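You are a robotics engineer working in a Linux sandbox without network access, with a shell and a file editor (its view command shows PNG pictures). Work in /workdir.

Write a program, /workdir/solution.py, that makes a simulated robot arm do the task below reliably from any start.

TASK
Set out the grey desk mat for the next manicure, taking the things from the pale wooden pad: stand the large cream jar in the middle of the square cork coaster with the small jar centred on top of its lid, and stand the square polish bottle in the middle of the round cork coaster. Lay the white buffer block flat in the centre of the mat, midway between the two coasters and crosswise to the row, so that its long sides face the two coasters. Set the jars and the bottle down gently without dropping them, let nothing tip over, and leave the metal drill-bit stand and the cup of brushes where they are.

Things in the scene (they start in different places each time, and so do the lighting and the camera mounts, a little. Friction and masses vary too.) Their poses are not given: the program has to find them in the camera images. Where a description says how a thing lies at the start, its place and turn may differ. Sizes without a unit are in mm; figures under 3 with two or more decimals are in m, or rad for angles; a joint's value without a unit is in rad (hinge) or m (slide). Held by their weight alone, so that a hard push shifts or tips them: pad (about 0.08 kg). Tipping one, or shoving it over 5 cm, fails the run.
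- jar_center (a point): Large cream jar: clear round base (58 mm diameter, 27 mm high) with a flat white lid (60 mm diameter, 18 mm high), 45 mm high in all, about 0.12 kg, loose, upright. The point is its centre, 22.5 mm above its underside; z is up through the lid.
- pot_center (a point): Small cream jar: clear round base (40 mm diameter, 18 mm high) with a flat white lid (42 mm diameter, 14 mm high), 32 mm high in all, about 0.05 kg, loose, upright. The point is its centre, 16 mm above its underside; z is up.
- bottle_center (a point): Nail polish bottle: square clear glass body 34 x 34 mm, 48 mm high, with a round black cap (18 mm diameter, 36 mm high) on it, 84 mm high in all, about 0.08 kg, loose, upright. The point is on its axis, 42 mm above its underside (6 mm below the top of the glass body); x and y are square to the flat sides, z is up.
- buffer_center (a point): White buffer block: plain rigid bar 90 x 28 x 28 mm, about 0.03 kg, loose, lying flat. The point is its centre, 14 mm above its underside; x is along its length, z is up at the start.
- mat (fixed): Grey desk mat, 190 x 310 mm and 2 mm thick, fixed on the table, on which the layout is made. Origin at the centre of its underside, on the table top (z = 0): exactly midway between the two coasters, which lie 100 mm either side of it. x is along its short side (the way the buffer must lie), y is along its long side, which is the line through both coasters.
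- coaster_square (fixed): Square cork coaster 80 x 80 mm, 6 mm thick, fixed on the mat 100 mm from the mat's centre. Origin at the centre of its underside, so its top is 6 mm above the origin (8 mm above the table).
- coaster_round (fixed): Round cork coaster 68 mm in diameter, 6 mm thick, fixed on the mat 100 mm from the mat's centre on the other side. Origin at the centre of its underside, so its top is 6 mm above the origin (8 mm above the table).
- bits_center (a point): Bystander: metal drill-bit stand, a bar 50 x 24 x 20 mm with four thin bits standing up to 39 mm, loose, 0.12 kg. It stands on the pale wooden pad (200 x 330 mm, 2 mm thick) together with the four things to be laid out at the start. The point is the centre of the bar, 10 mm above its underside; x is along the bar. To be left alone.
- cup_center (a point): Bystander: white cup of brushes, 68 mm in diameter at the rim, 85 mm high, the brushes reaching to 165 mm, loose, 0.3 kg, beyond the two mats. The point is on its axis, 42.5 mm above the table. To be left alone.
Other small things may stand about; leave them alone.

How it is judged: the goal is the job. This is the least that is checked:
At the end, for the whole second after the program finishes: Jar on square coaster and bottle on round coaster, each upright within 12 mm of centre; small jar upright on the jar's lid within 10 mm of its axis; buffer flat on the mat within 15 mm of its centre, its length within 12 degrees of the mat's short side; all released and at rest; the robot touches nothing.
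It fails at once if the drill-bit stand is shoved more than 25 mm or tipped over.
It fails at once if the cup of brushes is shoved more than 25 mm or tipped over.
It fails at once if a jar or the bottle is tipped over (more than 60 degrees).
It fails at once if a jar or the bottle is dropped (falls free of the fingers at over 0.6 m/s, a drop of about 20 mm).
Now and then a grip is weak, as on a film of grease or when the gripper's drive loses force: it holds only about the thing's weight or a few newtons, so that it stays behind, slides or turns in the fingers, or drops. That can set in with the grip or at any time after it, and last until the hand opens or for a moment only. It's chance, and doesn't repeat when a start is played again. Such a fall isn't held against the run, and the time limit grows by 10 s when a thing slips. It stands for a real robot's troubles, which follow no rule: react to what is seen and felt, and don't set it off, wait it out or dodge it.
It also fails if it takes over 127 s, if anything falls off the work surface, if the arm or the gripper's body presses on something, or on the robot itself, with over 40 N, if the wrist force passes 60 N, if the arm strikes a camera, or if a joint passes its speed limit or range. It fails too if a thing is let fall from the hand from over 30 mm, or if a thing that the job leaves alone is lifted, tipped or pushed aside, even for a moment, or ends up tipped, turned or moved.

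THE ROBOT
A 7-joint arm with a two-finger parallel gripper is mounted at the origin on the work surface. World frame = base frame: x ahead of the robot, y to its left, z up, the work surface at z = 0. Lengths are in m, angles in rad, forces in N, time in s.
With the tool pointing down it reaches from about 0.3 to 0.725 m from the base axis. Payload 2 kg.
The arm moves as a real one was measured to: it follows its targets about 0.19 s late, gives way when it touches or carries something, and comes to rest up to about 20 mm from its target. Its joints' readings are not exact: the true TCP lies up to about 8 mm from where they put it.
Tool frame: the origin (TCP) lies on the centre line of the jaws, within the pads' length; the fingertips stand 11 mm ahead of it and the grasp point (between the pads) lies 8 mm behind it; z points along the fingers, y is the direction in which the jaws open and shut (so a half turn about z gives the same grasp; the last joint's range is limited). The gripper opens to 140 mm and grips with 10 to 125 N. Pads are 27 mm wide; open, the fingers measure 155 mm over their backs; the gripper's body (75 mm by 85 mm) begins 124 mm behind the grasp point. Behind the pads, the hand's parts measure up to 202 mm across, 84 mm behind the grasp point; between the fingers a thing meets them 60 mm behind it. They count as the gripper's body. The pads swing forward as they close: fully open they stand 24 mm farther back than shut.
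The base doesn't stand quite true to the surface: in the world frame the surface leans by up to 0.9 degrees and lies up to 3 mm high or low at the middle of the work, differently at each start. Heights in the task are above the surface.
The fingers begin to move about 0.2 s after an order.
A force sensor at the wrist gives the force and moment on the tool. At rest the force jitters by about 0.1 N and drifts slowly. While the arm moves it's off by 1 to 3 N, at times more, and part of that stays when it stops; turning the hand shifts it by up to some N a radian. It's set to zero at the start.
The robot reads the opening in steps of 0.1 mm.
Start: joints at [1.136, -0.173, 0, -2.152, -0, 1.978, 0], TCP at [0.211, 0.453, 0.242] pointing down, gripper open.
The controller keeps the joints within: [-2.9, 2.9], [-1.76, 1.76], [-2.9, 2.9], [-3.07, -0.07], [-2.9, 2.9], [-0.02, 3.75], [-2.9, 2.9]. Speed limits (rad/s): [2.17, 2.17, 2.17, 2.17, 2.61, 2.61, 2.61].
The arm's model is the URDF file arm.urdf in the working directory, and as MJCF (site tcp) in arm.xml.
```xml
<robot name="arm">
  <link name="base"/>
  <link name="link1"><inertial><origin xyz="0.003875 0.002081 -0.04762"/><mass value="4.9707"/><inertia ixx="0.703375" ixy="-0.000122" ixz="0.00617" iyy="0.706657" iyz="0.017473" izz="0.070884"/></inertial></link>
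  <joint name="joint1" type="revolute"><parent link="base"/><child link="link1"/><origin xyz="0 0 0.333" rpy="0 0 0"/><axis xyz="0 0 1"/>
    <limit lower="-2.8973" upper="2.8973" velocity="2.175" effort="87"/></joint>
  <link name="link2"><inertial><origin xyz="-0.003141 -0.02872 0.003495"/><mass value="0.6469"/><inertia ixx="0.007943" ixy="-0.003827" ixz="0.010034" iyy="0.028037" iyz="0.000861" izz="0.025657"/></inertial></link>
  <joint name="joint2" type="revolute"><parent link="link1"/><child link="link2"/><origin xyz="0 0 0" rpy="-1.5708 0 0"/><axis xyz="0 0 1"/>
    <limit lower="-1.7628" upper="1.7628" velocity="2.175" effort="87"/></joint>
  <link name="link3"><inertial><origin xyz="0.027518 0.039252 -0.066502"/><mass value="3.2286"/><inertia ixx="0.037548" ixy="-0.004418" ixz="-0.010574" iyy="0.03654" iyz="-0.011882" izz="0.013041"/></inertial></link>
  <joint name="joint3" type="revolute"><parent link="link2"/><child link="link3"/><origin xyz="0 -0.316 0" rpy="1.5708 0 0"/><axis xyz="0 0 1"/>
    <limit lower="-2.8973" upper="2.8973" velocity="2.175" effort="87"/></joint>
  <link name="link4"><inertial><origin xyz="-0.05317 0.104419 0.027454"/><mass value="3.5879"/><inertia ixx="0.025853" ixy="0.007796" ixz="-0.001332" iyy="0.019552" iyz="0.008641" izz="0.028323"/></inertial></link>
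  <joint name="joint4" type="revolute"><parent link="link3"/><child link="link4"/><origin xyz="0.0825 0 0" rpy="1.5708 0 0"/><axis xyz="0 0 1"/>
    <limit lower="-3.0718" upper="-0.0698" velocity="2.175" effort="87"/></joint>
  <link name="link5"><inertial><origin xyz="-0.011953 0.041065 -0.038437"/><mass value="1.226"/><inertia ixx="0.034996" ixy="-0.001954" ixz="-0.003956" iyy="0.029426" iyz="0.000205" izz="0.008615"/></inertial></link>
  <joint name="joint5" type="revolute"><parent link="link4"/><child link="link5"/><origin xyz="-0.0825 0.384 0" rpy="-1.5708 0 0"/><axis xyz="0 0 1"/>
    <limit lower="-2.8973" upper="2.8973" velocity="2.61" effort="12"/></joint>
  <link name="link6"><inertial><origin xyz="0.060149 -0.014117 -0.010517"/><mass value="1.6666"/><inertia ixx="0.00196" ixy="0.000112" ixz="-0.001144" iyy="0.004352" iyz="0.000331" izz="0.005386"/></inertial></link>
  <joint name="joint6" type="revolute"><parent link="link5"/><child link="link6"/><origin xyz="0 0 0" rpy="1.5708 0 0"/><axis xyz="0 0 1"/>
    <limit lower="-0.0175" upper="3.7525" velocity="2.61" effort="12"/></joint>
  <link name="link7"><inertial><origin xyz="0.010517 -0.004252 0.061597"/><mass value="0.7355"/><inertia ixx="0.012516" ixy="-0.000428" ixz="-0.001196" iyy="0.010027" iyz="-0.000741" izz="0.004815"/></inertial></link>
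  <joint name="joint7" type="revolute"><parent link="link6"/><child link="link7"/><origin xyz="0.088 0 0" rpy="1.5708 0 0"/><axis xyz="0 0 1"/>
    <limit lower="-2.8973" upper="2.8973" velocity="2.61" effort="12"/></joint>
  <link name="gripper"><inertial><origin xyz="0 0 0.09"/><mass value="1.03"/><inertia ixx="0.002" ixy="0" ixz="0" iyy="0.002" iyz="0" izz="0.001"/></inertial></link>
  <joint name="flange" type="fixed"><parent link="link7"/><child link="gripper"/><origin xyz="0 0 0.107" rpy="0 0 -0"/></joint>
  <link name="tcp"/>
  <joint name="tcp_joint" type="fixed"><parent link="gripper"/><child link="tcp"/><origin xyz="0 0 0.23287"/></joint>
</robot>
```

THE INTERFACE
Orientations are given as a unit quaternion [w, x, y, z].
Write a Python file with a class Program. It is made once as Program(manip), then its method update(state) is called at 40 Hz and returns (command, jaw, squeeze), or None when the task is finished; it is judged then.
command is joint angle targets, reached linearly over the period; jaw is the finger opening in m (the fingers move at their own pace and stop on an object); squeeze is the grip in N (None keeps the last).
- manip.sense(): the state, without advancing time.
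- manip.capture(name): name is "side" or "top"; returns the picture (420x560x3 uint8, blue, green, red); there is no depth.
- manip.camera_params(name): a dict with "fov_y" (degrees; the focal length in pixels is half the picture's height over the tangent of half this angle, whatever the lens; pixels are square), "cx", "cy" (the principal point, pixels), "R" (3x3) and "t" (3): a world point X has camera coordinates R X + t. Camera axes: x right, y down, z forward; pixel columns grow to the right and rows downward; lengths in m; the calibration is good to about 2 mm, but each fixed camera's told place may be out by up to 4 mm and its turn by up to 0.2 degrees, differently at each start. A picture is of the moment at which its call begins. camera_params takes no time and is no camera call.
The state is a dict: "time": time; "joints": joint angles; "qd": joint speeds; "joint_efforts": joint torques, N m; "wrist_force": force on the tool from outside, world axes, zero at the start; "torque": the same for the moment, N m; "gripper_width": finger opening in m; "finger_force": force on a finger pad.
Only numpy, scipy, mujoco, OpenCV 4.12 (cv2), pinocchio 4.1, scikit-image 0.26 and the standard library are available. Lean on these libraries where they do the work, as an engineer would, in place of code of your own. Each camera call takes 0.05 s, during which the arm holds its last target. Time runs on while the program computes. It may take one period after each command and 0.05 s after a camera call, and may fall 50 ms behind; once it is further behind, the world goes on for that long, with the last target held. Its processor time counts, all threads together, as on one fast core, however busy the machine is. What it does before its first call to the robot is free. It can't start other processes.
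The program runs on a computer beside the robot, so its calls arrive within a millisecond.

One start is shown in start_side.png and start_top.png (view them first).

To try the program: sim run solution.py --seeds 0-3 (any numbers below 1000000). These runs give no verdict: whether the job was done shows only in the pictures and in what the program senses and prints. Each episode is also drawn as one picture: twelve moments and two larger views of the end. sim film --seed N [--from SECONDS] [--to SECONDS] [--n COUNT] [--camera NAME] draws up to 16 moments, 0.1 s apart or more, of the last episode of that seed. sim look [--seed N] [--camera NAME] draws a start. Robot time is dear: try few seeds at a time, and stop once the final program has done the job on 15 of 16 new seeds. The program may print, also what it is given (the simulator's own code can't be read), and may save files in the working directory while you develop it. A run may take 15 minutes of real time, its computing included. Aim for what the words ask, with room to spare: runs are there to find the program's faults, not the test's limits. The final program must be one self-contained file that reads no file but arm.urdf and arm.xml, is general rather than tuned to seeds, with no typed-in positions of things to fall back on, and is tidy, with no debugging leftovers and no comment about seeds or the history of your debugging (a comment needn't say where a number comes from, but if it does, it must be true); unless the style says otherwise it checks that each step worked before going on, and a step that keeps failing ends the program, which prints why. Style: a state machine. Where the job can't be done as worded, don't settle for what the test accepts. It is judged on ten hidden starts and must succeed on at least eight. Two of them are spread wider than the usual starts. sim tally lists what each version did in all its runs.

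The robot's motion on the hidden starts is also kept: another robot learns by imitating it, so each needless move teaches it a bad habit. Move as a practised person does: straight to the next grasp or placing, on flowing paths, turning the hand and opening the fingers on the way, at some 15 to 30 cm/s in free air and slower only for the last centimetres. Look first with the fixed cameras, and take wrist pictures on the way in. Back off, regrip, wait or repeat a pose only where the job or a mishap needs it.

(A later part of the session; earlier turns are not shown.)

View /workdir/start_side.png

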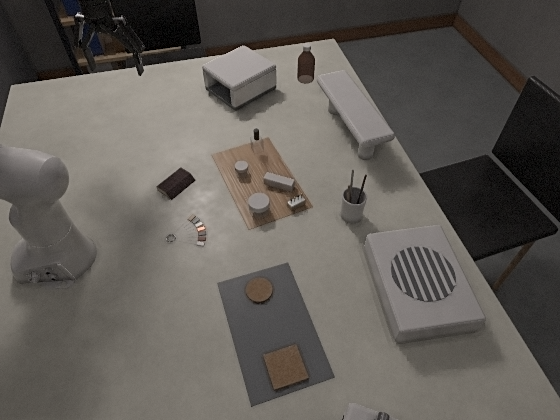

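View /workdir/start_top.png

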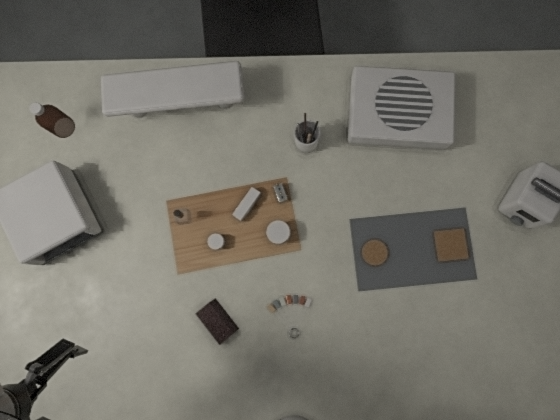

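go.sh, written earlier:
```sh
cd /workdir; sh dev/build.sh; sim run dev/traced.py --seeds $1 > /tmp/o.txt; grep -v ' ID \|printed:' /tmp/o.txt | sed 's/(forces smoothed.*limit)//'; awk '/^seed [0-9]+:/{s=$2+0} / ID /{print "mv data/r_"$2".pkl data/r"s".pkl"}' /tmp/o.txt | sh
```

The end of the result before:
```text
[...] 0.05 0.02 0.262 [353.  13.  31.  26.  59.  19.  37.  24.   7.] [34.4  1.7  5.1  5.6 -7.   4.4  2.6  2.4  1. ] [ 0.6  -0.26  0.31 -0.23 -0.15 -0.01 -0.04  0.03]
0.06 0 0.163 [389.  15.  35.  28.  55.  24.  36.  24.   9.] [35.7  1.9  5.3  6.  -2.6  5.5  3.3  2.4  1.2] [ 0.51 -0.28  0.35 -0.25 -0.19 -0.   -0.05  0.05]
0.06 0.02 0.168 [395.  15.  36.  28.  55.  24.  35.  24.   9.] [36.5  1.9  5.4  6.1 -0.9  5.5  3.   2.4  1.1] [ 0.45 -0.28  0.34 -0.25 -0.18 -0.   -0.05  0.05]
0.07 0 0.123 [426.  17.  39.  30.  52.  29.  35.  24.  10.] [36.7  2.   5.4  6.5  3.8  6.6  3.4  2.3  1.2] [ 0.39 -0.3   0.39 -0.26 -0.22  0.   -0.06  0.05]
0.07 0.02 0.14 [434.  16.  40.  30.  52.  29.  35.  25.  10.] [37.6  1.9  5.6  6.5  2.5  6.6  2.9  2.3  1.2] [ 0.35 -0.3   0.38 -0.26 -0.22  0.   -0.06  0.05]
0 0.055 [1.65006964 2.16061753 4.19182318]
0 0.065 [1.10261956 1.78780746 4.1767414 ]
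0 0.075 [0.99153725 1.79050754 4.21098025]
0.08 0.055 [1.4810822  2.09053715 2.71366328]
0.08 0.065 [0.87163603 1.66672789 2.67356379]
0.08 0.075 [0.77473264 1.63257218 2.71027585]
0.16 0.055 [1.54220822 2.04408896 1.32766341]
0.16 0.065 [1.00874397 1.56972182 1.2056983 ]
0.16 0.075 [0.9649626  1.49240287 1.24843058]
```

```bash
cd /workdir; cat > dev/sub.py <<'E'
def sub(fn,*pairs):
    s=open(fn).read()
    for a,b in pairs:
        assert s.count(a)==1,(fn,a,s.count(a)); s=s.replace(a,b)
    open(fn,'w').write(s)
E
python - <<'E'
import sys; sys.path.insert(0,'dev'); from sub import sub
sub('dev/p0_head.py',('''    def inertia_torque(self, q, qdd):''','''    def flange_jacobian(self, q):
        jac = self.jacobian(q)
        mujoco.mj_jacBody(self.model, self.data, jac[:3], jac[3:], self.data.body("gripper").id)
        return jac

    def inertia_torque(self, q, qdd):'''))
sub('dev/p1_motion.py',("TOOL_STIFFNESS = ","FLANGE_STIFFNESS = "),("TOOL_DAMPING = ","FLANGE_DAMPING = "),("self.TOOL_STIFFNESS","self.FLANGE_STIFFNESS"),("self.TOOL_DAMPING","self.FLANGE_DAMPING"),
("[4.5, 6.0, 5.0, 5.0, 3.0, 2.0, 1.0]","[5.6, 6.6, 5.0, 6.0, 3.0, 2.4, 1.2]"),
("        jac = self.kin.jacobian(q)\n","""        # The three strong joints also make up for whatever the others leave undone.
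        tip = self.kin.jacobian(q)[:3]
        urge = error.copy()
        urge[self.STRONG] = np.linalg.solve(tip[:, self.STRONG], tip @ error)

        jac = self.kin.flange_jacobian(q)
"""),("self.UNSTICK * error","self.UNSTICK * urge"),("    UNSTICK, CREEP","    STRONG = [0, 1, 3]\n    UNSTICK, CREEP"),
('''learn):
        """Joint targets that bring the joints to q, LEAD from now."""''','''learn, held_for=0.0):
        """Joint targets that bring the joints to q, LEAD from now.

        Targets that will be held during a camera call are advanced by half of that time.
        """'''),
("return q + self.GAIN * error","return q + qd * held_for / 2 + self.GAIN * error"),("0.8 * np.array([0.75, 1.17, 0.85, 0.78, 0.7, 0.74, 0.33])","0.85 * np.array([0.9, 1.15, 0.85, 0.78, 0.72, 0.73, 0.32])"))
sub('dev/p0_head.py',("PERIOD = 0.025\n","PERIOD = 0.025\nCAMERA_TIME = 0.05\n"))
sub('dev/p3_prog.py',
('''        self.sensed = state
        self.forces''','''        if self.wanted:
            self.observe(self.take(self.wanted))
            self.wanted, state = None, self.manip.sense()
        self.sensed = state
        self.forces'''),
('''        return (self.servo.command(readings, self.sensed, learn=not self.touching),
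                float(self.jaw), self.SQUEEZE)''','''        targets = self.servo.command(readings, self.sensed, learn=not self.touching,
                                     held_for=CAMERA_TIME if self.wanted else 0.0)
        return targets, float(self.jaw), self.SQUEEZE'''),
("        self.last_picture = 0.0\n","        self.wanted = None          # the camera to use at the start of the next period\n        self.last_picture = 0.0\n"),
('''            if self.pose[2] >= out_z - 0.002:
                self.jaw = opening
            if looks and t > looks[0][0]:
                self.observe(looks.pop(0)[1])
''','''            if t > arc.arrival - self.JAW_DELAY:
                self.move_jaw(thing.grip_width - self.PINCH)
            elif self.pose[2] >= out_z - 0.002:
                self.jaw = opening
            if looks and t > looks[0][0]:
                self.wanted = looks.pop(0)[1]
'''),
('''            if t > arc.arrival - self.JAW_DELAY:
                self.move_jaw(thing.grip_width - self.PINCH)
            yield
''','''            yield
'''),
("self.observe(looks.pop(0)[1])","self.wanted = looks.pop(0)[1]"),("self.observe(camera.camera)","self.wanted = camera.camera"),
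('''    def observe(self, camera):
        """One picture on the move: to correct the hand's place, and to check the last thing.

        It is called just after a pose was set and before it is sent, so the state is not
        refreshed: the arc makes up for the camera's time in the next period.
        """
        picture = self.take(camera)
''','''    def observe(self, picture):
        """Use a picture taken on the move to correct the hand's place and check the last thing."""
'''),
('''        def goal():
            return self.grip_pose(*self.target(name), yaw)
''','''        gripped_at = np.array(self.sensed["joints"])

        def goal():
            """The fingers centre a thing across the jaws, but not along the pads."""
            rotation, position = self.kin.hand(gripped_at + self.survey.joint_error())
            along = (self.survey.place(name)[:2] - position[:2]) @ rotation[:2, 0]
            place, base = self.target(name)
            return self.grip_pose(place - along * turn(yaw)[:, 0], base, yaw)
'''),
('''        settling = self.yield_to_contact()
''','''        settling = self.yield_to_contact()
        self.jaw = self.sensed["gripper_width"]
'''),
('''        start, rise = self.pose, self.hand_pose()[2] - self.pose[2]
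        for u in np.linspace(0.2, 1, 6):
            self.pose = start + [0, 0, rise * ease(u), 0]
            yield
''','''        start, rise = self.pose, self.hand_pose()[2] - self.pose[2]
        for u in np.linspace(0.0, 1.0, 12):
            self.pose = start + [0, 0, rise * ease(u), 0]
            yield
'''))
sub('dev/servo_sim.py',("DQ=np.array([4,6,5,5,3,2,1.])","DQ=np.array([5.5,6.5,5,6,3,2.4,1.2])"),("delay=.065","delay=.07"),("[.75,1.17","[.9,1.17"),("+J[2]*(s.F","-.15*np.array([1,0,1,0,0,0,0])+J[2]*(s.F"))
sub('dev/ts.py',("Servo(kin,P.state())","Servo(kin)"),("c=sv.command(q,st,True)","c=sv.command(q,st,True,.05*bool(pic and t+.025>pic[-1]))"),("base=dict(GAIN=.5,RATE_GAIN=.3,SUM_GAIN=2.5,UNSTICK=3.,CREEP=.02,LEAD=.09)","base=dict(GAIN=.5,RATE_GAIN=.4,SUM_GAIN=2.,UNSTICK=5.,CREEP=.02,LEAD=.095)"),("{'UNSTICK':6}","{'UNSTICK':8}"),("{'LEAD':.08},{'LEAD':.1}","{'LEAD':.085},{'LEAD':.105}"),("{'SUM_GAIN':1.5}","{'SUM_GAIN':1.}"))
E
python dev/ts.py; sh dev/go.sh 0-3; python dev/pl.py 1
```

View /workdir/pics/p.png

```text
(array([0.59, 0.24, 0.78, 0.07, 0.03]), array([0.81, 0.56, 1.2 , 0.25, 0.09]), array([1.61, 3.14, 3.37]))
{} [0.58 0.23 0.79] [0.58 0.44 0.77] [1.22 1.62 1.44] [3.97 3.71 2.24 0.66 0.28] [4.34 4.13 3.49]
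{'GAIN': 1.0} [0.56 0.55 0.83] [0.44 0.63 1.01] [0.84 1.32 1.14] [3.57 2.67 2.59 0.56 0.13] [4.31 3.52 3.83]
{'GAIN': 1.0, 'RATE_GAIN': 0.6} [0.57 0.51 0.76] [0.51 0.52 0.96] [0.83 1.35 1.09] [3.   2.51 2.46 0.48 0.13] [4.01 3.75 3.37]
{'RATE_GAIN': 0} [0.65 0.26 1.07] [0.4  0.59 0.86] [1.31 1.54 1.62] [5.12 4.07 3.19 0.81 0.33] [5.22 4.72 4.31]
{'SUM_GAIN': 1.0} [0.43 0.16 0.75] [0.57 0.37 0.7 ] [1.16 1.9  1.42] [3.64 3.59 2.34 0.52 0.21] [3.98 3.87 3.03]
{'SUM_GAIN': 4} [0.72 0.63 0.87] [0.42 0.72 0.87] [1.21 1.13 1.29] [4.11 3.02 2.28 0.69 0.31] [4.57 4.39 4.29]
{'UNSTICK': 8} [0.55 0.18 0.77] [0.46 0.46 0.79] [1.2  1.44 1.31] [3.91 3.45 2.06 0.66 0.29] [4.29 4.08 3.47]
{'UNSTICK': 1.5} [0.63 0.32 0.79] [0.67 0.54 0.77] [1.26 1.97 1.67] [4.02 4.06 2.31 0.66 0.31] [4.37 4.39 3.83]
{'CREEP': 0.01} [0.56 0.46 0.72] [0.46 0.48 0.76] [1.1  1.45 1.26] [3.98 3.72 2.17 0.66 0.27] [4.36 4.1  3.17]
{'LEAD': 0.085} [0.66 1.04 0.51] [0.78 0.76 0.98] [1.05 0.71 1.12] [2.89 3.55 2.27 0.64 0.27] [3.81 6.   5.04]
{'LEAD': 0.105} [0.82 1.18 1.16] [0.53 0.73 0.91] [1.6  2.22 1.65] [5.08 5.38 2.6  0.67 0.28] [5.38 5.73 3.07]
seed 0: ran (28.33 s, 0.46 s of it while the program computed)
  peaks : {'wrist_N': 5.75, 'joint_speed': 0.54}
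    Done. Seen off centre by: large jar 1.1 mm, small jar 4.5 mm, polish bottle 2.9 mm, buffer 3.2 mm
    jar@7.8 dz0.8 F4.1 | buffer@13.2 dz1.6 F2.9 | bottle@18.4 dz1.3 F2.4 | pot@25.5 dz1.6 F2.7 | INSPECT@25.8 yaw 0.7 pics 24
seed 1: ran (32.08 s, 0.48 s of it while the program computed)
  peaks : {'wrist_N': 6.09, 'joint_speed': 0.43}
    23.7 s: the polish bottle is not in the hand
    Done. Seen off centre by: large jar 2.5 mm, small jar 2.8 mm, polish bottle 2.6 mm, buffer 4.1 mm
    buffer@6.0 dz1.7 F2.1 | jar@11.5 dz2.3 F2.4 | pot@19.2 dz-3.9 F2.9 | INSPECT@24.1 | bottle@29.2 dz2.2 F3.1 | INSPECT@29.6 yaw 0.5 pics 28
seed 2: ran (41.03 s, 0.42 s of it while the program computed)
  peaks : {'wrist_N': 14.92, 'joint_speed': 0.35}
    Done. Seen off centre by: large jar 2.3 mm, small jar 3.4 mm, polish bottle 5.4 mm, buffer 1.6 mm
    jar@6.9 dz3.8 F5.6 | buffer@13.9 dz4.5 F5.3 | pot@19.7 dz3.3 F2.8 | bottle@27.7 dz6.3 F5.2 | INSPECT@28.0 | bottle@31.7 dz1.3 F2.2 | INSPECT@32.1 | bottle@35.8 dz1.4 F3.1 | INSPECT@36.1 | INSPECT@38.2 yaw 0.8 pics 40
seed 3: ran (48.44 s, 0.59 s of it while the program computed)
  peaks : {'wrist_N': 9.06, 'joint_speed': 0.41}
    Stopped: the small jar is not in its place after 5 tries
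    bottle@7.1 dz1.0 F2.2 | buffer@14.7 dz0.3 F2.9 | jar@21.7 dz1.9 F2.8 | pot@29.1 dz3.2 F2.1 | INSPECT@29.5 | pot@33.5 dz1.3 F2.5 | INSPECT@33.8 | pot@37.4 dz14.5 F5.9 | INSPECT@37.7 | pot@41.6 dz1.3 F2.3 | INSPECT@41.9 | pot@45.6 dz1.4 F2.0 | INSPECT@45.9 yaw 0.4 pics 48
seed 0 drawn, picture: /workdir/pics/film_30_0.png
seed 1 drawn, picture: /workdir/pics/film_30_1.png
seed 2 drawn, picture: /workdir/pics/film_30_2.png
seed 3 drawn, picture: /workdir/pics/film_30_3.png
4 run
dt {np.float64(0.025): np.int64(1131), np.float64(0.075): np.int64(22), np.float64(0.183): np.int64(1)}
```

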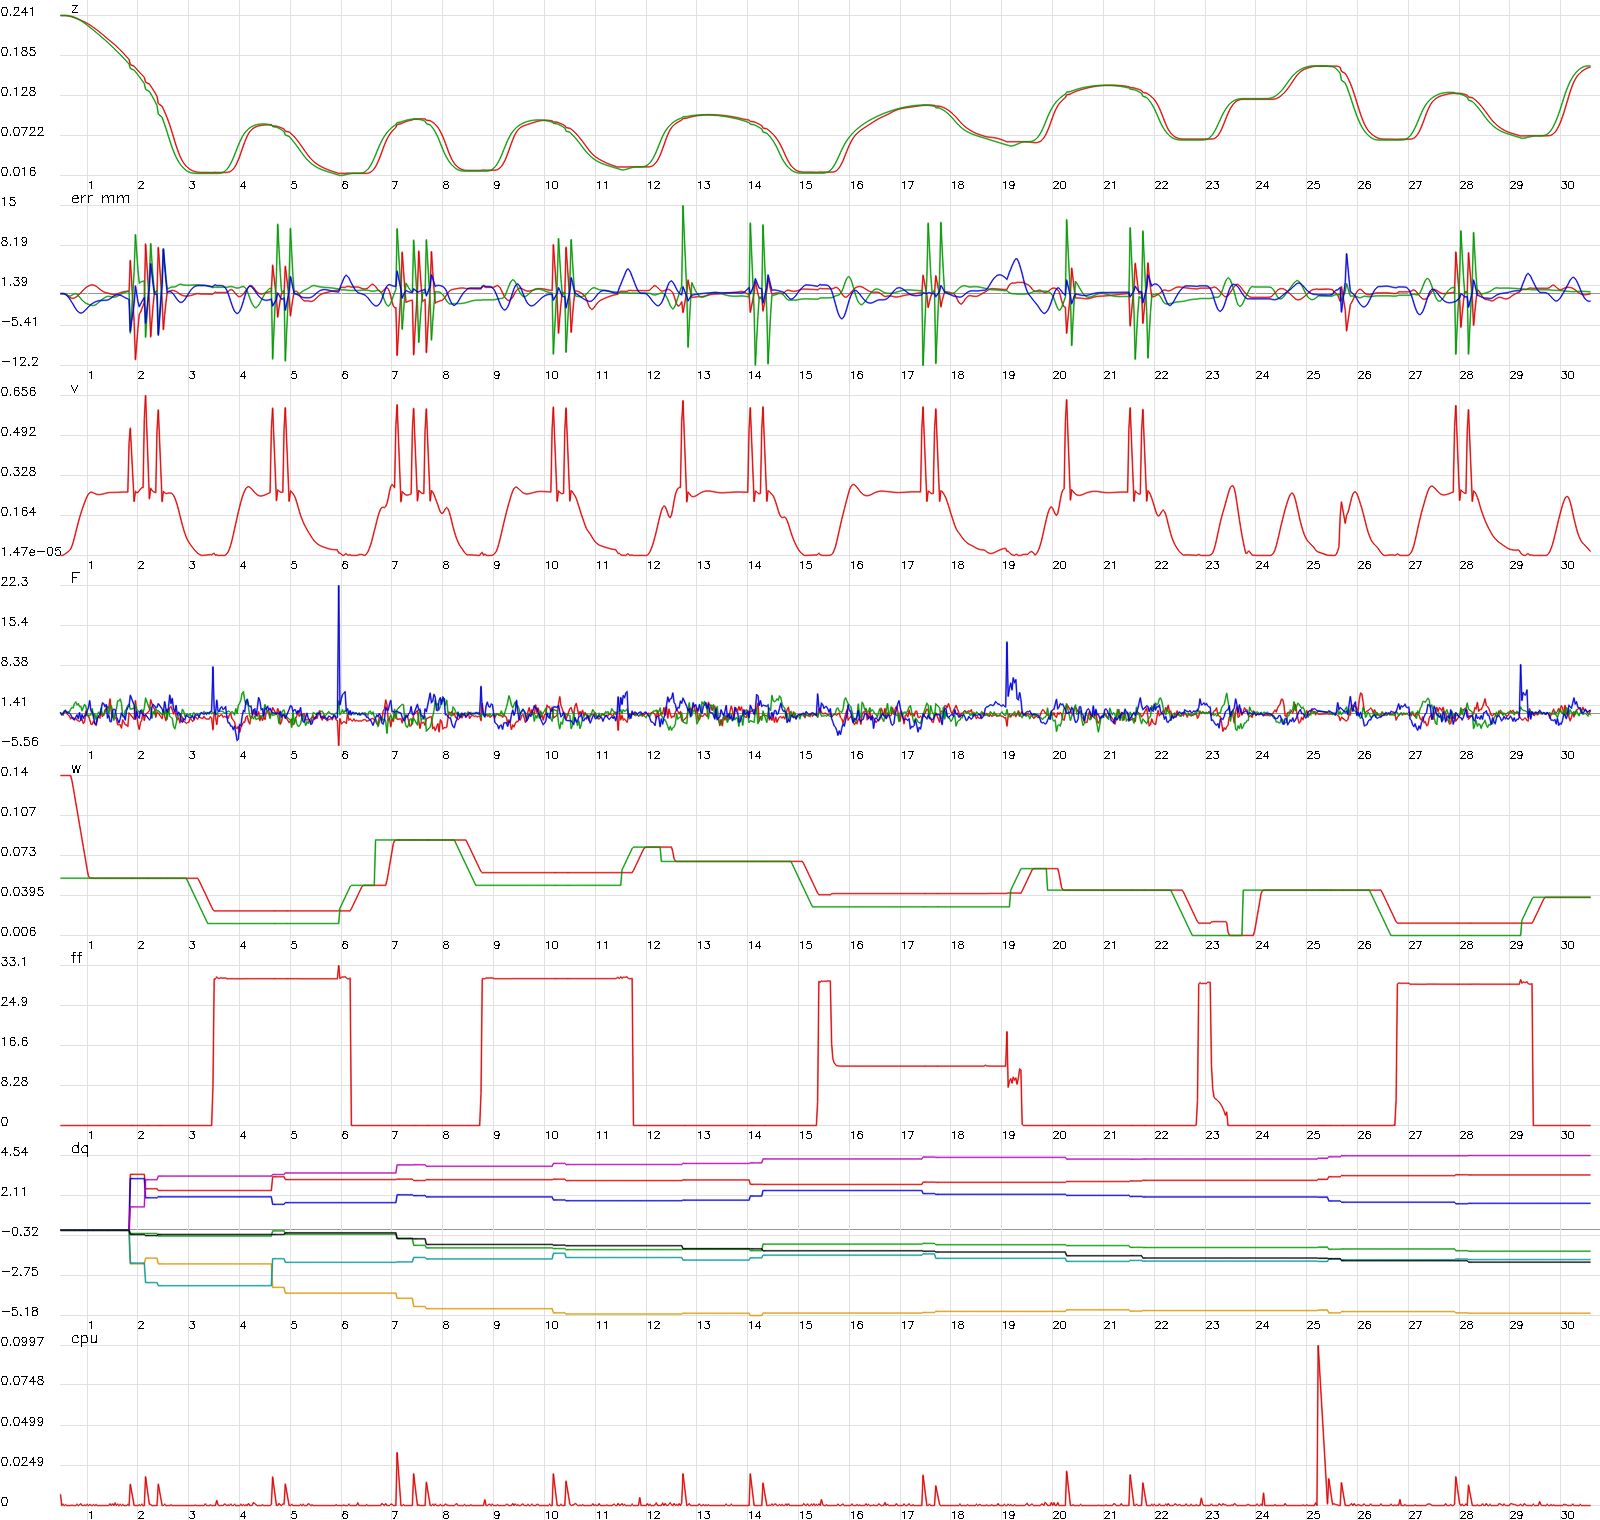

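```bash
cd /workdir; sed -i 's/s.log.append(dict(st=st,/s.log.append(dict(st=s.sensed,/' dev/logger.py; python dev/calib.py data/r0.pkl data/r1.pkl data/r2.pkl data/r3.pkl data/exp1.pkl
cat > dev/end.py <<'E'
exec(open('dev/tv.py').read().split("if __name__")[0])
ims=[]
for s in sys.argv[1:]:
    log,pics=pickle.load(open(f'data/r{s}.pkl','rb')); PP=[Picture(n,im,P,st) for n,st,im,P in pics]
    S=Survey(kin);S.find_scene(PP[:2]); [S.sight_robot(p) for p in PP[2:]]; print(s,'dq',S.joint_error()*1e3,'top',S.x[S.slot['top']]*1e3,'side',S.x[S.slot['side']]*1e3,S.x[S.slot['table']]*1e3)
    m=S.place('mat'); T={'jar':(.1,.008),'pot':(.1,.053),'bottle':(-.1,.008),'buffer':(0,.002)}
    for n,(a,b) in T.items(): S.assume(n,m+turn(m[2])[:,1]*a,b)
    for n,(a,b) in T.items():
        g=m+turn(m[2])[:,1]*a; o=''
        rel=[l for l in log if l['state']=='RELEASE' and l['name']==n]
        if rel:
          R,p=kin.hand(rel[-1]['st']['joints']+S.joint_error()); o+=' hand %s yaw %.0f'%((p-g)[:2]*1e3,np.degrees(rel[-1]['pose'][3]))
        for p in PP[-2:]:
            keep=S.x.copy(),S.cov.copy()
            o+='  %s '%p.camera+(str((S.place(n)-g)[:2]*1e3)+' %.2f'%S.dbg if S.find(n,[p],g[:2],.016,b) else '-')
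            x=S.place(n); S.x,S.cov=keep
        S.assume(n,x,b); print('  ',n,o)
    ims.append(np.hstack([overlay(S,p,list(TO_MOVE)+['mat'],m[:2],65,6) for p in PP[-2:]]))
cv2.imwrite('pics/v0.png',np.vstack(ims[-2:]))
E
python dev/end.py 0 1 2 3
```

View /workdir/pics/v0.png

```text
data/r0.pkl 22 22 [ 0.04 -1.04  0.13 18.64 38.46 -2.54  0.01] [ 1.41  0.78  2.01 21.65 10.7   4.28  1.49] [ 1.65  2.01  3.45 -3.36  4.17 -1.49 -1.45]
data/r1.pkl 26 26 [ 0.   -1.27 -0.71 24.48 40.42 -0.86  0.4 ] [ 1.11  0.65  1.55 16.52  8.83  3.1   1.25] [ 3.18  0.95  3.2  -3.45  2.58 -3.21 -1.6 ]
data/r2.pkl 31 38 [-0.05 -1.58 -0.63 25.34 42.91 -0.62  0.57] [ 0.91  0.56  1.29 12.65  7.21  2.57  1.08] [ 2.91  0.01  5.31 -3.76  3.82 -3.02 -1.84]
data/r3.pkl 44 46 [-0.3  -1.72 -0.13 24.86 42.38 -0.92  1.  ] [ 0.79  0.5   1.13 11.37  6.61  2.07  0.95] [ 1.18  0.57  5.46 -3.49  2.96 -4.78 -3.47]
data/exp1.pkl 20 20 [-0.27 -1.78  0.01 25.26 42.62 -1.06  0.78] [ 0.71  0.45  1.02 10.08  6.02  1.88  0.87] [ 1.33  3.26  4.26 -2.96  1.73 -2.33 -1.58]
0 dq [ 0.4 -0.2  3.6 -4.6  5.6 -0.3 -1.6] top [ 0.7 -0.3  2.2 -2.4 -0.6 -0.8] side [ 0.1 -1.7 -1.1  0.1 -0.6  0.1] [ 0.2 -1.   9. ]
   jar  hand [1.2 1.4] yaw 65  top -  side [-0.6 -1.6] 0.37
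   pot  hand [1.7 0.2] yaw -17  top -  side [1.4 3.6] 0.78
   bottle  hand [ 1.7 -0.3] yaw -17  top [2.1 1.5] 0.85  side [  0.5 -11.2] 0.91
   buffer  hand [ 1.6 -0.1] yaw -17  top [2.4 1.4] 0.92  side [3.6 1.4] 0.86
1 dq [ 3.4 -1.9  1.3 -5.4  4.6 -1.9 -2. ] top [-1.8 -3.   0.1  1.  -2.1  1.4] side [-1.1  0.4  0.3  0.1 -0.3  1.5] [-2.6 -6.   4.2]
   jar  hand [0.5 0.4] yaw 45  top [0.6 2.3] 0.80  side [ 3.6 16.9] 0.48
   pot  hand [1.8 2.3] yaw 45  top [2.7 4.7] 0.89  side [2.6 4.7] 0.92
   bottle  hand [1.  0.7] yaw 56  top -  side [-0.1  2.4] 1.27
   buffer  hand [1.2 1.5] yaw 15  top -  side [1.2 3.9] 0.91
2 dq [ 0.6 -1.9  6.2 -5.1  6.2 -0.8 -2.2] top [ 1.   0.3  2.6 -2.8 -0.2 -0.2] side [-0.6  0.5 -1.4 -2.  -2.9  0.1] [-1.2  1.7  5.4]
   jar  hand [1.2 0.5] yaw 65  top [-0.6 -4.4] 0.81  side [0.5 0.3] 0.34
   pot  hand [ 2.  -2.7] yaw -14  top [ 3.1 -1.6] 0.86  side [3.5 0.9] 0.96
   bottle  hand [0.4 0.1] yaw -14  top [-3.3 -1.9] 0.72  side [ -2.9 -10.7] 0.71
   buffer  hand [2.1 0.1] yaw -14  top [0.1 1.3] 0.90  side [0.4 4.4] 0.71
3 dq [ 0.3 -3.1  4.7 -6.3  5.9 -1.9 -4.7] top [ 0.   1.1  0.2 -0.5  0.7 -1.5] side [-2.5  0.8 -0.6 -0.7 -2.6  1.3] [-2.7  5.6  4.9]
   jar  hand [2.7 1.2] yaw 3  top -  side -
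   pot  hand [5.1 4.2] yaw 24  top -  side [4.1 5.7] 0.83
   bottle  hand [2.3 2.5] yaw 65  top -  side [2.8 5.5] 0.99
   buffer  hand [2.8 1.2] yaw 3  top -  side [2.9 2.6] 0.85
```

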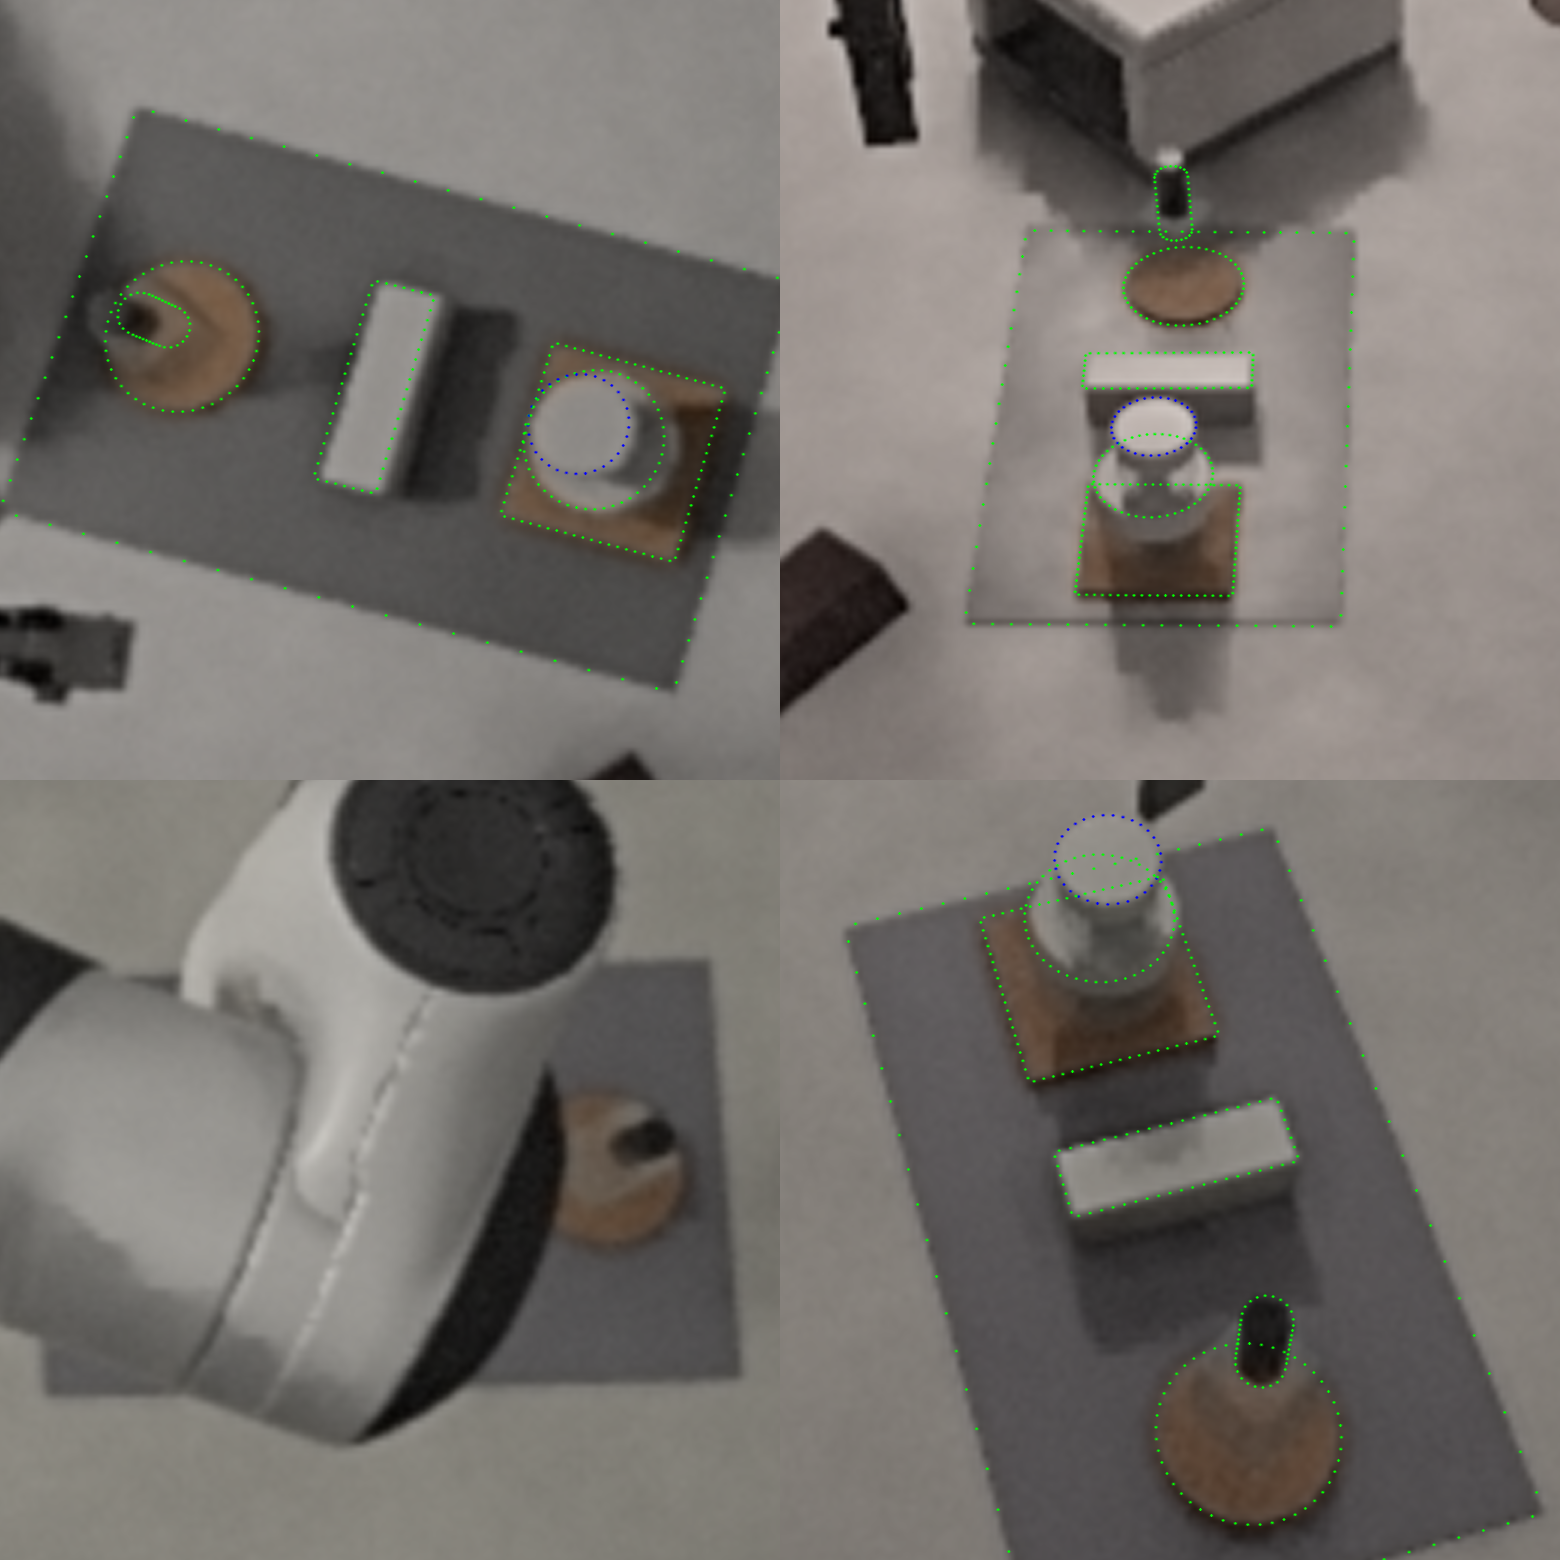

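```bash
cd /workdir; cat > dev/ct.py <<'E'
import pickle,numpy as np,sys
np.set_printoptions(precision=1,suppress=True,linewidth=220)
for s in sys.argv[1:]:
    log,_=pickle.load(open(f'data/r{s}.pkl','rb'))
    for i in range(1,len(log)):
        if log[i-1]['state']=='CARRY' and log[i]['state']!='CARRY':
            j=i-1
            while log[j-1]['state']=='CARRY': j-=1
            ff=np.array([l['st']['finger_force'] for l in log[j:i]]); w=np.array([l['st']['gripper_width'] for l in log[j:i]])*1e3
            W=log[i-10:i+8]
            print(s,log[i-1]['name'],log[i]['state'],'t%.1f-%.1f'%(log[j]['st']['time'],log[i]['st']['time']),'ff',ff[0].round(1),ff.min().round(1),'w',w[0].round(1),w.min().round(1),w.max().round(1),'grip err',(log[j]['hand']-log[j-1]['pose'])[:3]*1e3,'end err',(log[i]['hand']-log[i]['pose'])[:2]*1e3)
            print('    F',np.array([l['st']['wrist_force'][2] for l in W])); print('    z',np.array([l['hand'][2]-log[i]['hand'][2] for l in W])*1e3)
E
python dev/ct.py 1 2 3; sed -i 's/C=np.diag(np.array(\[.004,.001,/C=np.diag(np.array([.004,.004,/' dev/calib.py;  python dev/calib.py data/r0.pkl data/r1.pkl data/r2.pkl data/r3.pkl
```

```text
1 buffer RELEASE t3.5-6.0 ff 30.7 30.4 w 26.6 26.6 26.7 grip err [0.2 1.1 1.4] end err [0.8 0.7]
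    F [-1.  -0.5 -0.5 -0.7 -0.8 -0.3 -0.3 -0.8 -0.7 22.3  1.5  2.5  3.3  3.5  3.8  0.5  0.8 -0.1]
    z [ 5.4  4.7  4.   3.4  2.8  2.2  1.6  1.   0.4 -0.1  0.   0.  -0.  -0.  -0.1  0.2  0.2  0.2]
1 jar RELEASE t8.8-11.5 ff 30.4 30.4 w 58.6 58.6 58.6 grip err [ 1.1 -1.1  1.3] end err [0.4 0.1]
    F [-1.  -0.7 -0.6 -0.8 -0.5 -1.3 -0.2  2.9  0.4  2.8  1.6  3.2  2.8  3.6  3.8 -0.6 -0.2 -0.8]
    z [ 3.9  3.2  2.6  1.9  1.3  0.7  0.1 -0.1  0.  -0.   0.  -0.  -0.1 -0.1 -0.1  0.1  0.1  0.1]
1 pot RELEASE t15.4-19.2 ff 29.9 7.9 w 40.2 40.2 41.6 grip err [ 0.8 -0.7  1.5] end err [1.7 0.1]
    F [ 1.6  1.6  1.4  1.3  1.5  1.3  1.1 12.5  3.   4.3  5.3  4.1  6.2  5.4  5.9  2.6  2.4  3.7]
    z [ 4.5  4.   3.4  2.8  2.1  1.4  0.7 -0.1 -0.1  0.   0.   0.  -0.  -0.  -0.   0.1  0.1  0.1]
1 bottle RECOVER t22.9-23.7 ff 29.4 0.0 w 16.3 6.0 17.6 grip err [ 0.9 -0.8  1.3] end err [-1.1  1.2]
    F [-0.5  0.4  0.6  1.   2.6  1.6  0.2  1.5  0.4 -0.   0.2  0.3  0.5  0.3 -0.1  0.1  0.  -0.2]
    z [-12.7  -9.7  -7.3  -5.2  -3.6  -2.3  -1.4  -0.8  -0.4  -0.1   0.    0.    0.   -0.   -0.   -0.   -0.   -0. ]
1 bottle RELEASE t26.8-29.2 ff 29.5 29.2 w 16.3 16.3 16.3 grip err [ 0.3 -0.3  1.1] end err [0.6 0.8]
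    F [-0.8 -0.4 -0.7 -1.3 -0.7 -1.4 -1.  -1.  -0.6  8.5  2.3  3.7  3.3  3.3  4.1 -0.7  0.4 -0.9]
    z [ 4.8  4.2  3.6  3.1  2.5  2.   1.5  0.9  0.4 -0.   0.   0.   0.  -0.  -0.   0.2  0.3  0.3]
2 jar RELEASE t4.4-6.9 ff 31.0 30.5 w 58.6 58.6 58.6 grip err [0.9 0.4 1.4] end err [ 0.6 -0.7]
    F [-2.6 -2.4 -2.1 -1.8 -2.  -1.1 -1.3 -1.2 -1.   5.8  3.4  0.9  2.8  1.8  3.2 -1.7 -0.2 -1.1]
    z [5.9 5.  4.2 3.5 2.9 2.2 1.7 1.1 0.6 0.  0.  0.1 0.  0.  0.  0.2 0.2 0.3]
2 buffer RELEASE t10.5-13.9 ff 30.6 30.4 w 26.6 26.6 26.6 grip err [0.8 0.4 1.4] end err [ 1.3 -0.2]
    F [-0.1 -0.3 -0.4 -0.4 -0.5 12.3  1.   5.7  1.   6.5  4.9  4.3  5.   5.8  6.1 -0.4  0.6 -0.2]
    z [ 3.1  2.4  1.7  1.   0.4 -0.   0.2  0.1  0.  -0.   0.  -0.  -0.  -0.  -0.   0.2  0.2  0.2]
2 pot RELEASE t17.2-19.7 ff 29.9 29.8 w 40.2 40.2 40.2 grip err [0.7 0.8 1.5] end err [ 1.9 -0.4]
    F [-1.1 -0.8 -0.8 -0.7 -0.5 -0.8 -0.5 10.8  0.8  3.5  2.   4.5  4.3  5.3  5.5 -0.2  0.2 -0.2]
    z [ 3.4  2.9  2.4  1.9  1.4  0.9  0.3 -0.1  0.  -0.   0.  -0.1 -0.1 -0.1 -0.1  0.1  0.1  0.1]
2 bottle RELEASE t23.5-27.7 ff 29.7 29.5 w 16.3 16.3 16.3 grip err [0.5 0.6 1.2] end err [ 0.5 -0.5]
    F [-0.6 -1.5  9.5  1.2  3.5  1.6  2.8  3.6  3.3  4.5  4.8  5.5  5.9  6.5  7.1  0.6 -0.2 -0.2]
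    z [ 1.1  0.4 -0.   0.1  0.1  0.1  0.1  0.   0.   0.   0.  -0.  -0.  -0.1 -0.1  0.2  0.2  0.2]
2 bottle RELEASE t30.6-31.7 ff 29.6 29.3 w 16.4 16.4 16.4 grip err [-0.3  0.5  1.5] end err [ 0.1 -0.2]
    F [-1.4 -0.8 -0.8 -1.1 -1.  -1.2 -0.9  0.  -0.5  1.3  3.6  2.2  2.4  2.2  3.4 -0.9 -0.  -0.9]
    z [4.7 4.2 3.7 3.2 2.8 2.3 1.8 1.3 0.7 0.2 0.  0.1 0.1 0.1 0.1 0.3 0.3 0.3]
2 bottle RELEASE t34.6-35.8 ff 29.6 29.3 w 16.3 16.3 16.4 grip err [ 0.2 -0.1  1.5] end err [-0.2  0.3]
    F [-0.8 -1.  -1.  -0.7 -0.8 -1.  -0.8 -1.1 -1.3  8.7  2.2  3.7  2.2  2.9  3.3 -0.8  0.2 -0.8]
    z [4.6 4.1 3.6 3.1 2.7 2.2 1.7 1.1 0.6 0.  0.  0.1 0.1 0.1 0.  0.2 0.2 0.2]
3 bottle RELEASE t3.1-7.1 ff 29.5 29.2 w 16.2 16.2 16.2 grip err [0.1 0.3 1.3] end err [0.8 0.7]
    F [-1.8 -1.1 -1.2 -1.2 -1.5 -0.7 -1.  -0.5 -0.7  7.7  1.   2.4  2.2  2.5  3.5 -1.2 -0.3 -1.1]
    z [5.2 4.6 4.  3.5 2.9 2.4 1.8 1.2 0.6 0.  0.  0.1 0.  0.  0.  0.2 0.3 0.3]
3 buffer RELEASE t11.3-14.7 ff 30.2 30.2 w 26.6 26.6 26.6 grip err [ 0.7 -0.8  1.4] end err [0.9 0.4]
    F [-0.3 -0.9 -0.4 -0.8 -0.5 -0.6 -0.7 -0.5 -0.5  2.4  3.6  2.7  3.3  2.9  3.1  0.4  0.7 -0.5]
    z [5.4 4.8 4.2 3.6 3.  2.4 1.8 1.3 0.7 0.1 0.  0.1 0.1 0.1 0.1 0.3 0.3 0.4]
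3 jar RELEASE t18.5-21.7 ff 30.5 30.5 w 58.5 58.5 58.5 grip err [ 0.9 -0.7  1.4] end err [1.2 0.6]
    F [-1.1 -1.3 -1.2 -1.  -1.3 -1.5 -0.9 -1.  -1.5 10.4  1.6  2.7  2.6  3.2  4.4 -1.2  0.3 -1. ]
    z [ 5.5  4.7  4.   3.3  2.7  2.1  1.5  0.9  0.3 -0.1  0.   0.   0.  -0.  -0.   0.2  0.2  0.2]
3 pot RELEASE t25.7-29.1 ff 30.0 3.7 w 40.2 39.8 41.7 grip err [ 0.6 -0.4  1.2] end err [1.3 0.7]
    F [-1.2 -1.6 -1.5 -1.4 -0.7 -0.7 -0.5 -0.7 -0.4  9.3  0.9  1.9  1.3  2.9  3.3 -0.7  0.2 -0.2]
    z [ 5.2  4.5  3.9  3.3  2.8  2.2  1.7  1.1  0.5 -0.   0.   0.   0.  -0.  -0.   0.2  0.2  0.2]
3 pot RELEASE t32.2-33.5 ff 29.7 29.7 w 40.2 40.2 40.2 grip err [0.1 0.2 1.4] end err [ 0.7 -1.1]
    F [-0.4 -0.7 -0.3  0.1 -0.3 -0.3 -0.5  6.   1.1  2.3  2.1  3.7  3.4  4.3  4.1 -0.6  0.1 -0.4]
    z [ 3.3  2.9  2.4  1.9  1.3  0.8  0.2 -0.1  0.  -0.   0.  -0.  -0.  -0.1 -0.1  0.1  0.1  0.1]
3 pot RELEASE t36.6-37.4 ff 29.7 3.3 w 40.2 39.2 41.7 grip err [0.2 0.3 1.3] end err [ 1.4 -0.1]
    F [ 1.2  0.6 -0.3 -0.3 -1.  10.7  0.9  8.1  3.1  7.7  6.2  7.1  7.6  8.1  8.6  0.9  0.6  2. ]
    z [ 4.1  3.8  3.1  1.9  0.6 -0.1  0.2  0.   0.1 -0.   0.  -0.  -0.  -0.  -0.   0.2  0.3  0.2]
3 pot RELEASE t40.4-41.6 ff 29.7 29.7 w 40.2 40.2 40.2 grip err [0.1 0.2 1.4] end err [ 0.7 -1.3]
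    F [-0.3 -0.9 -0.8 -1.  -0.6 -0.2 -0.7 12.4  0.5  3.2  1.7  3.7  4.1  3.9  4.6 -0.8  0.1 -0.2]
    z [ 3.4  2.9  2.4  1.9  1.4  0.9  0.4 -0.1 -0.  -0.   0.  -0.  -0.1 -0.1 -0.1  0.1  0.1  0.1]
3 pot RELEASE t44.4-45.6 ff 29.7 29.7 w 40.2 40.2 40.2 grip err [ 0.2 -0.2  1.4] end err [1.5 0.7]
    F [-0.4 -0.5 -0.7 -0.3 -0.6 -0.6  0.1 14.   0.8  3.4  1.4  3.7  3.9  4.1  4.9 -0.2  0.6 -0.2]
    z [ 3.5  3.   2.5  2.   1.5  1.   0.4 -0.1 -0.  -0.   0.  -0.  -0.1 -0.1 -0.1  0.1  0.1  0.1]
data/r0.pkl 22 22 [ 0.19 -2.6  -0.14 15.79 37.96 -1.38 -0.31] [ 1.41  1.17  2.01 21.82 10.74  4.33  1.49] [ 2.36  2.31  4.19 -3.42  1.96 -1.44 -1.12]
data/r1.pkl 26 26 [-0.06 -2.26 -0.66 23.39 39.92 -0.47  0.05] [ 1.11  0.83  1.55 16.63  8.86  3.1   1.26] [ 3.71  1.05  3.78 -3.23  1.31 -3.16 -1.32]
data/r2.pkl 31 38 [-0.08 -2.44 -0.62 23.8  42.21 -0.15  0.29] [ 0.91  0.67  1.29 12.7   7.21  2.57  1.08] [ 3.42  0.09  5.72 -3.89  2.58 -3.08 -1.67]
data/r3.pkl 44 46 [-0.35 -2.4  -0.1  24.22 42.15 -0.73  0.77] [ 0.79  0.57  1.13 11.41  6.61  2.07  0.95] [ 1.5   0.75  5.81 -3.35  2.01 -4.77 -3.12]
```

```bash
cd /workdir; cat > dev/wk.py <<'E'
import pickle,numpy as np,sys
np.set_printoptions(precision=1,suppress=True,linewidth=250)
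for s in sys.argv[1:]:
    log,_=pickle.load(open(f'data/r{s}.pkl','rb'))
    for i in range(1,len(log)):
        if log[i-1]['state']=='CARRY' and log[i]['state']!='CARRY':
            j=i-1
            while log[j-1]['state']=='CARRY': j-=1
            ff=np.array([l['st']['finger_force'] for l in log[j:i]])
            if ff.min()>25: continue
            k=j+np.argmax(ff<25); W=log[max(j,k-3):k+14]+log[k+14:i:8]
            print(s,log[j]['name'],log[i]['state'],'t',log[j]['st']['time'],log[k]['st']['time'],log[i]['st']['time'])
            print('  ff',np.array([l['st']['finger_force'] for l in W])); print('  w ',np.array([l['st']['gripper_width'] for l in W])*1e3)
            print('  dz',np.array([l['hand'][2]-log[j]['hand'][2] for l in W])*1e3);print('  dx',np.array([np.hypot(*(l['hand']-log[j]['hand'])[:2]) for l in W])*1e3)
E
python dev/wk.py 1 3
cat > dev/calib2.py <<'E'
exec(open('dev/tv.py').read().split("if __name__")[0])
np.set_printoptions(precision=2)
from scipy.linalg import block_diag
class Cal(Survey):
    def __init__(s,kin,m,C):
        super().__init__(kin); n=len(s.x); s.slot['cal']=np.arange(n,n+len(m)); s.x=np.r_[s.x,m]; s.cov=block_diag(s.cov,C)
    def project(s,p,pts,x=None):
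        u=super().project(p,pts,x); c=(s.x if x is None else x)[s.slot['cal']][4*(p.camera=='side'):][:4]; c0=p.lens[:2,2]; d=u-c0
        return c0+c[2:]*450+d*(1+c[0]+c[1]*(d**2).sum(1,keepdims=True)/450**2)
    def fit(s,views,frame_of,slots,*a,**k): return super().fit(views,frame_of,(*slots,'cal'),*a,**k)
m=np.zeros(8);C=np.diag(np.array([.005,.03,.002,.002]*2)**2); X=[];X0=[]
for s in range(24):
    S=Cal(kin,m,C); S.find_scene(load(s)); i=S.slot['cal']; m=S.x[i];C=S.cov[np.ix_(i,i)]; X.append(S.x[7:22])
    S=Survey(kin);S.find_scene(load(s));X0.append(S.x[7:22])
print(m*1e3,np.sqrt(np.diag(C))*1e3); print(np.mean(X[6:],0)*1e3); print(np.mean(X0,0)*1e3,'\n',np.std(X0,0)*1e3)
E
python dev/calib2.py
```

```text
1 pot RELEASE t 15.4417 15.6417 19.1667
  ff [29.9 29.9 29.9 16.9 13.8 13.  12.6 12.4 12.3 12.3 12.3 12.3 12.3 12.3 12.3 12.3 12.3 12.3 12.3 12.3 12.3 12.3 12.3 12.3 12.3 12.3 12.3 12.3 12.3 12.3 12.4 12.3 19.4]
  w  [40.2 40.2 40.2 40.9 41.  41.1 41.1 41.1 41.1 41.1 41.1 41.1 41.1 41.1 41.1 41.1 41.1 41.1 41.1 41.1 41.1 41.1 41.1 41.1 41.1 41.1 41.1 41.1 41.1 41.1 41.1 41.2 41.3]
  dz [-0.   0.  -0.   0.   0.1  0.5  1.2  2.3  4.   6.2  9.  12.4 16.3 20.6 25.1 29.6 33.9 38.  57.5 67.2 75.9 82.8 89.  91.4 93.4 93.9 89.1 77.2 62.5 54.3 49.7 47.6 42.6]
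  dx [  0.    0.    0.    0.1   0.1   0.3   0.4   0.4   0.4   0.2   0.3   0.7   1.4   2.7   4.9   8.   12.2  17.2  69.8 118.9 169.4 221.5 272.9 324.6 376.8 441.9 506.  537.6 542.5 542.7 543.2 543.5 543.6]
1 bottle RECOVER t 22.9167 23.1167 23.7417
  ff [29.6 29.6 29.6 12.6  7.6  6.   5.5  5.4  5.1  4.9  4.5  4.1  3.6  2.9  2.1  2.8  0.   0.   0. ]
  w  [16.3 16.3 16.3 17.3 17.5 17.6 17.6 17.6 17.6 17.6 17.6 17.6 17.6 17.6 17.6 17.   9.   6.5  6. ]
  dz [-0.  -0.   0.   0.1  0.2  0.6  1.4  2.7  4.6  7.2 10.3 14.  18.1 22.6 27.1 31.6 35.9 39.8 55.1]
  dx [ 0.   0.   0.   0.1  0.1  0.2  0.2  0.2  0.1  0.2  0.3  0.3  0.9  2.2  4.5  7.8 12.1 17.3 64.2]
3 pot RELEASE t 25.7417 28.3917 29.1417
  ff [29.7 29.7 29.7 12.6  5.9  4.1  3.7 35.6 35.5 35.5 35.5 35.5 35.5 35.5 35.5 35.5 35.5 35.5 35.5]
  w  [40.2 40.2 40.2 41.1 41.6 41.7 41.7 39.8 39.8 39.8 39.8 39.8 39.8 39.8 39.8 39.8 39.8 39.8 39.8]
  dz [90.6 89.5 88.3 87.  85.5 84.  82.4 80.6 78.7 76.8 74.7 72.7 70.6 68.6 66.8 65.  63.4 62.  54.8]
  dx [539.2 544.8 550.1 554.8 559.1 562.9 566.2 569.  571.4 573.4 574.8 575.9 576.5 576.8 576.9 576.9 576.9 576.9 577.2]
3 pot RELEASE t 36.6417 36.8167 37.3917
  ff [29.7 30.  29.9 12.6  6.2  4.7  4.2  4.2  4.   3.9  3.8  3.6  3.3 34.  35.5 35.5 35.5 35.5 36.2]
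  w  [40.2 40.2 40.2 41.1 41.6 41.7 41.7 41.7 41.7 41.7 41.7 41.7 41.7 39.2 39.2 39.2 39.2 39.2 39.2]
  dz [ 0.  -0.1 -0.2 -0.2 -0.2 -0.2 -0.1  0.5  1.7  3.5  5.8  8.4 11.1 13.5 15.4 16.6 17.1 16.9 13. ]
  dx [0.  0.1 0.1 0.1 0.1 0.1 0.  0.2 0.4 0.5 0.5 0.5 0.8 1.6 2.9 4.4 6.  7.4 9.1]
[-0.53  7.68 -1.41  0.78 -0.52  3.35 -1.9  -0.31] [0.92 6.68 0.75 0.69 1.08 8.05 0.62 0.63]
[ 0.06 -0.05  0.24 -0.05 -0.03 -0.03  0.05 -0.23 -0.17  0.07 -0.12  0.03  0.    0.47  1.48]
[ 0.15 -0.19  0.48 -0.17 -0.2   0.05 -0.08 -0.47 -0.34  0.21  0.11  0.03 -0.08  0.11  2.99] 
 [0.63 0.56 0.67 0.72 0.64 0.66 0.86 0.93 0.54 0.84 0.77 0.81 0.79 3.39 5.72]
```

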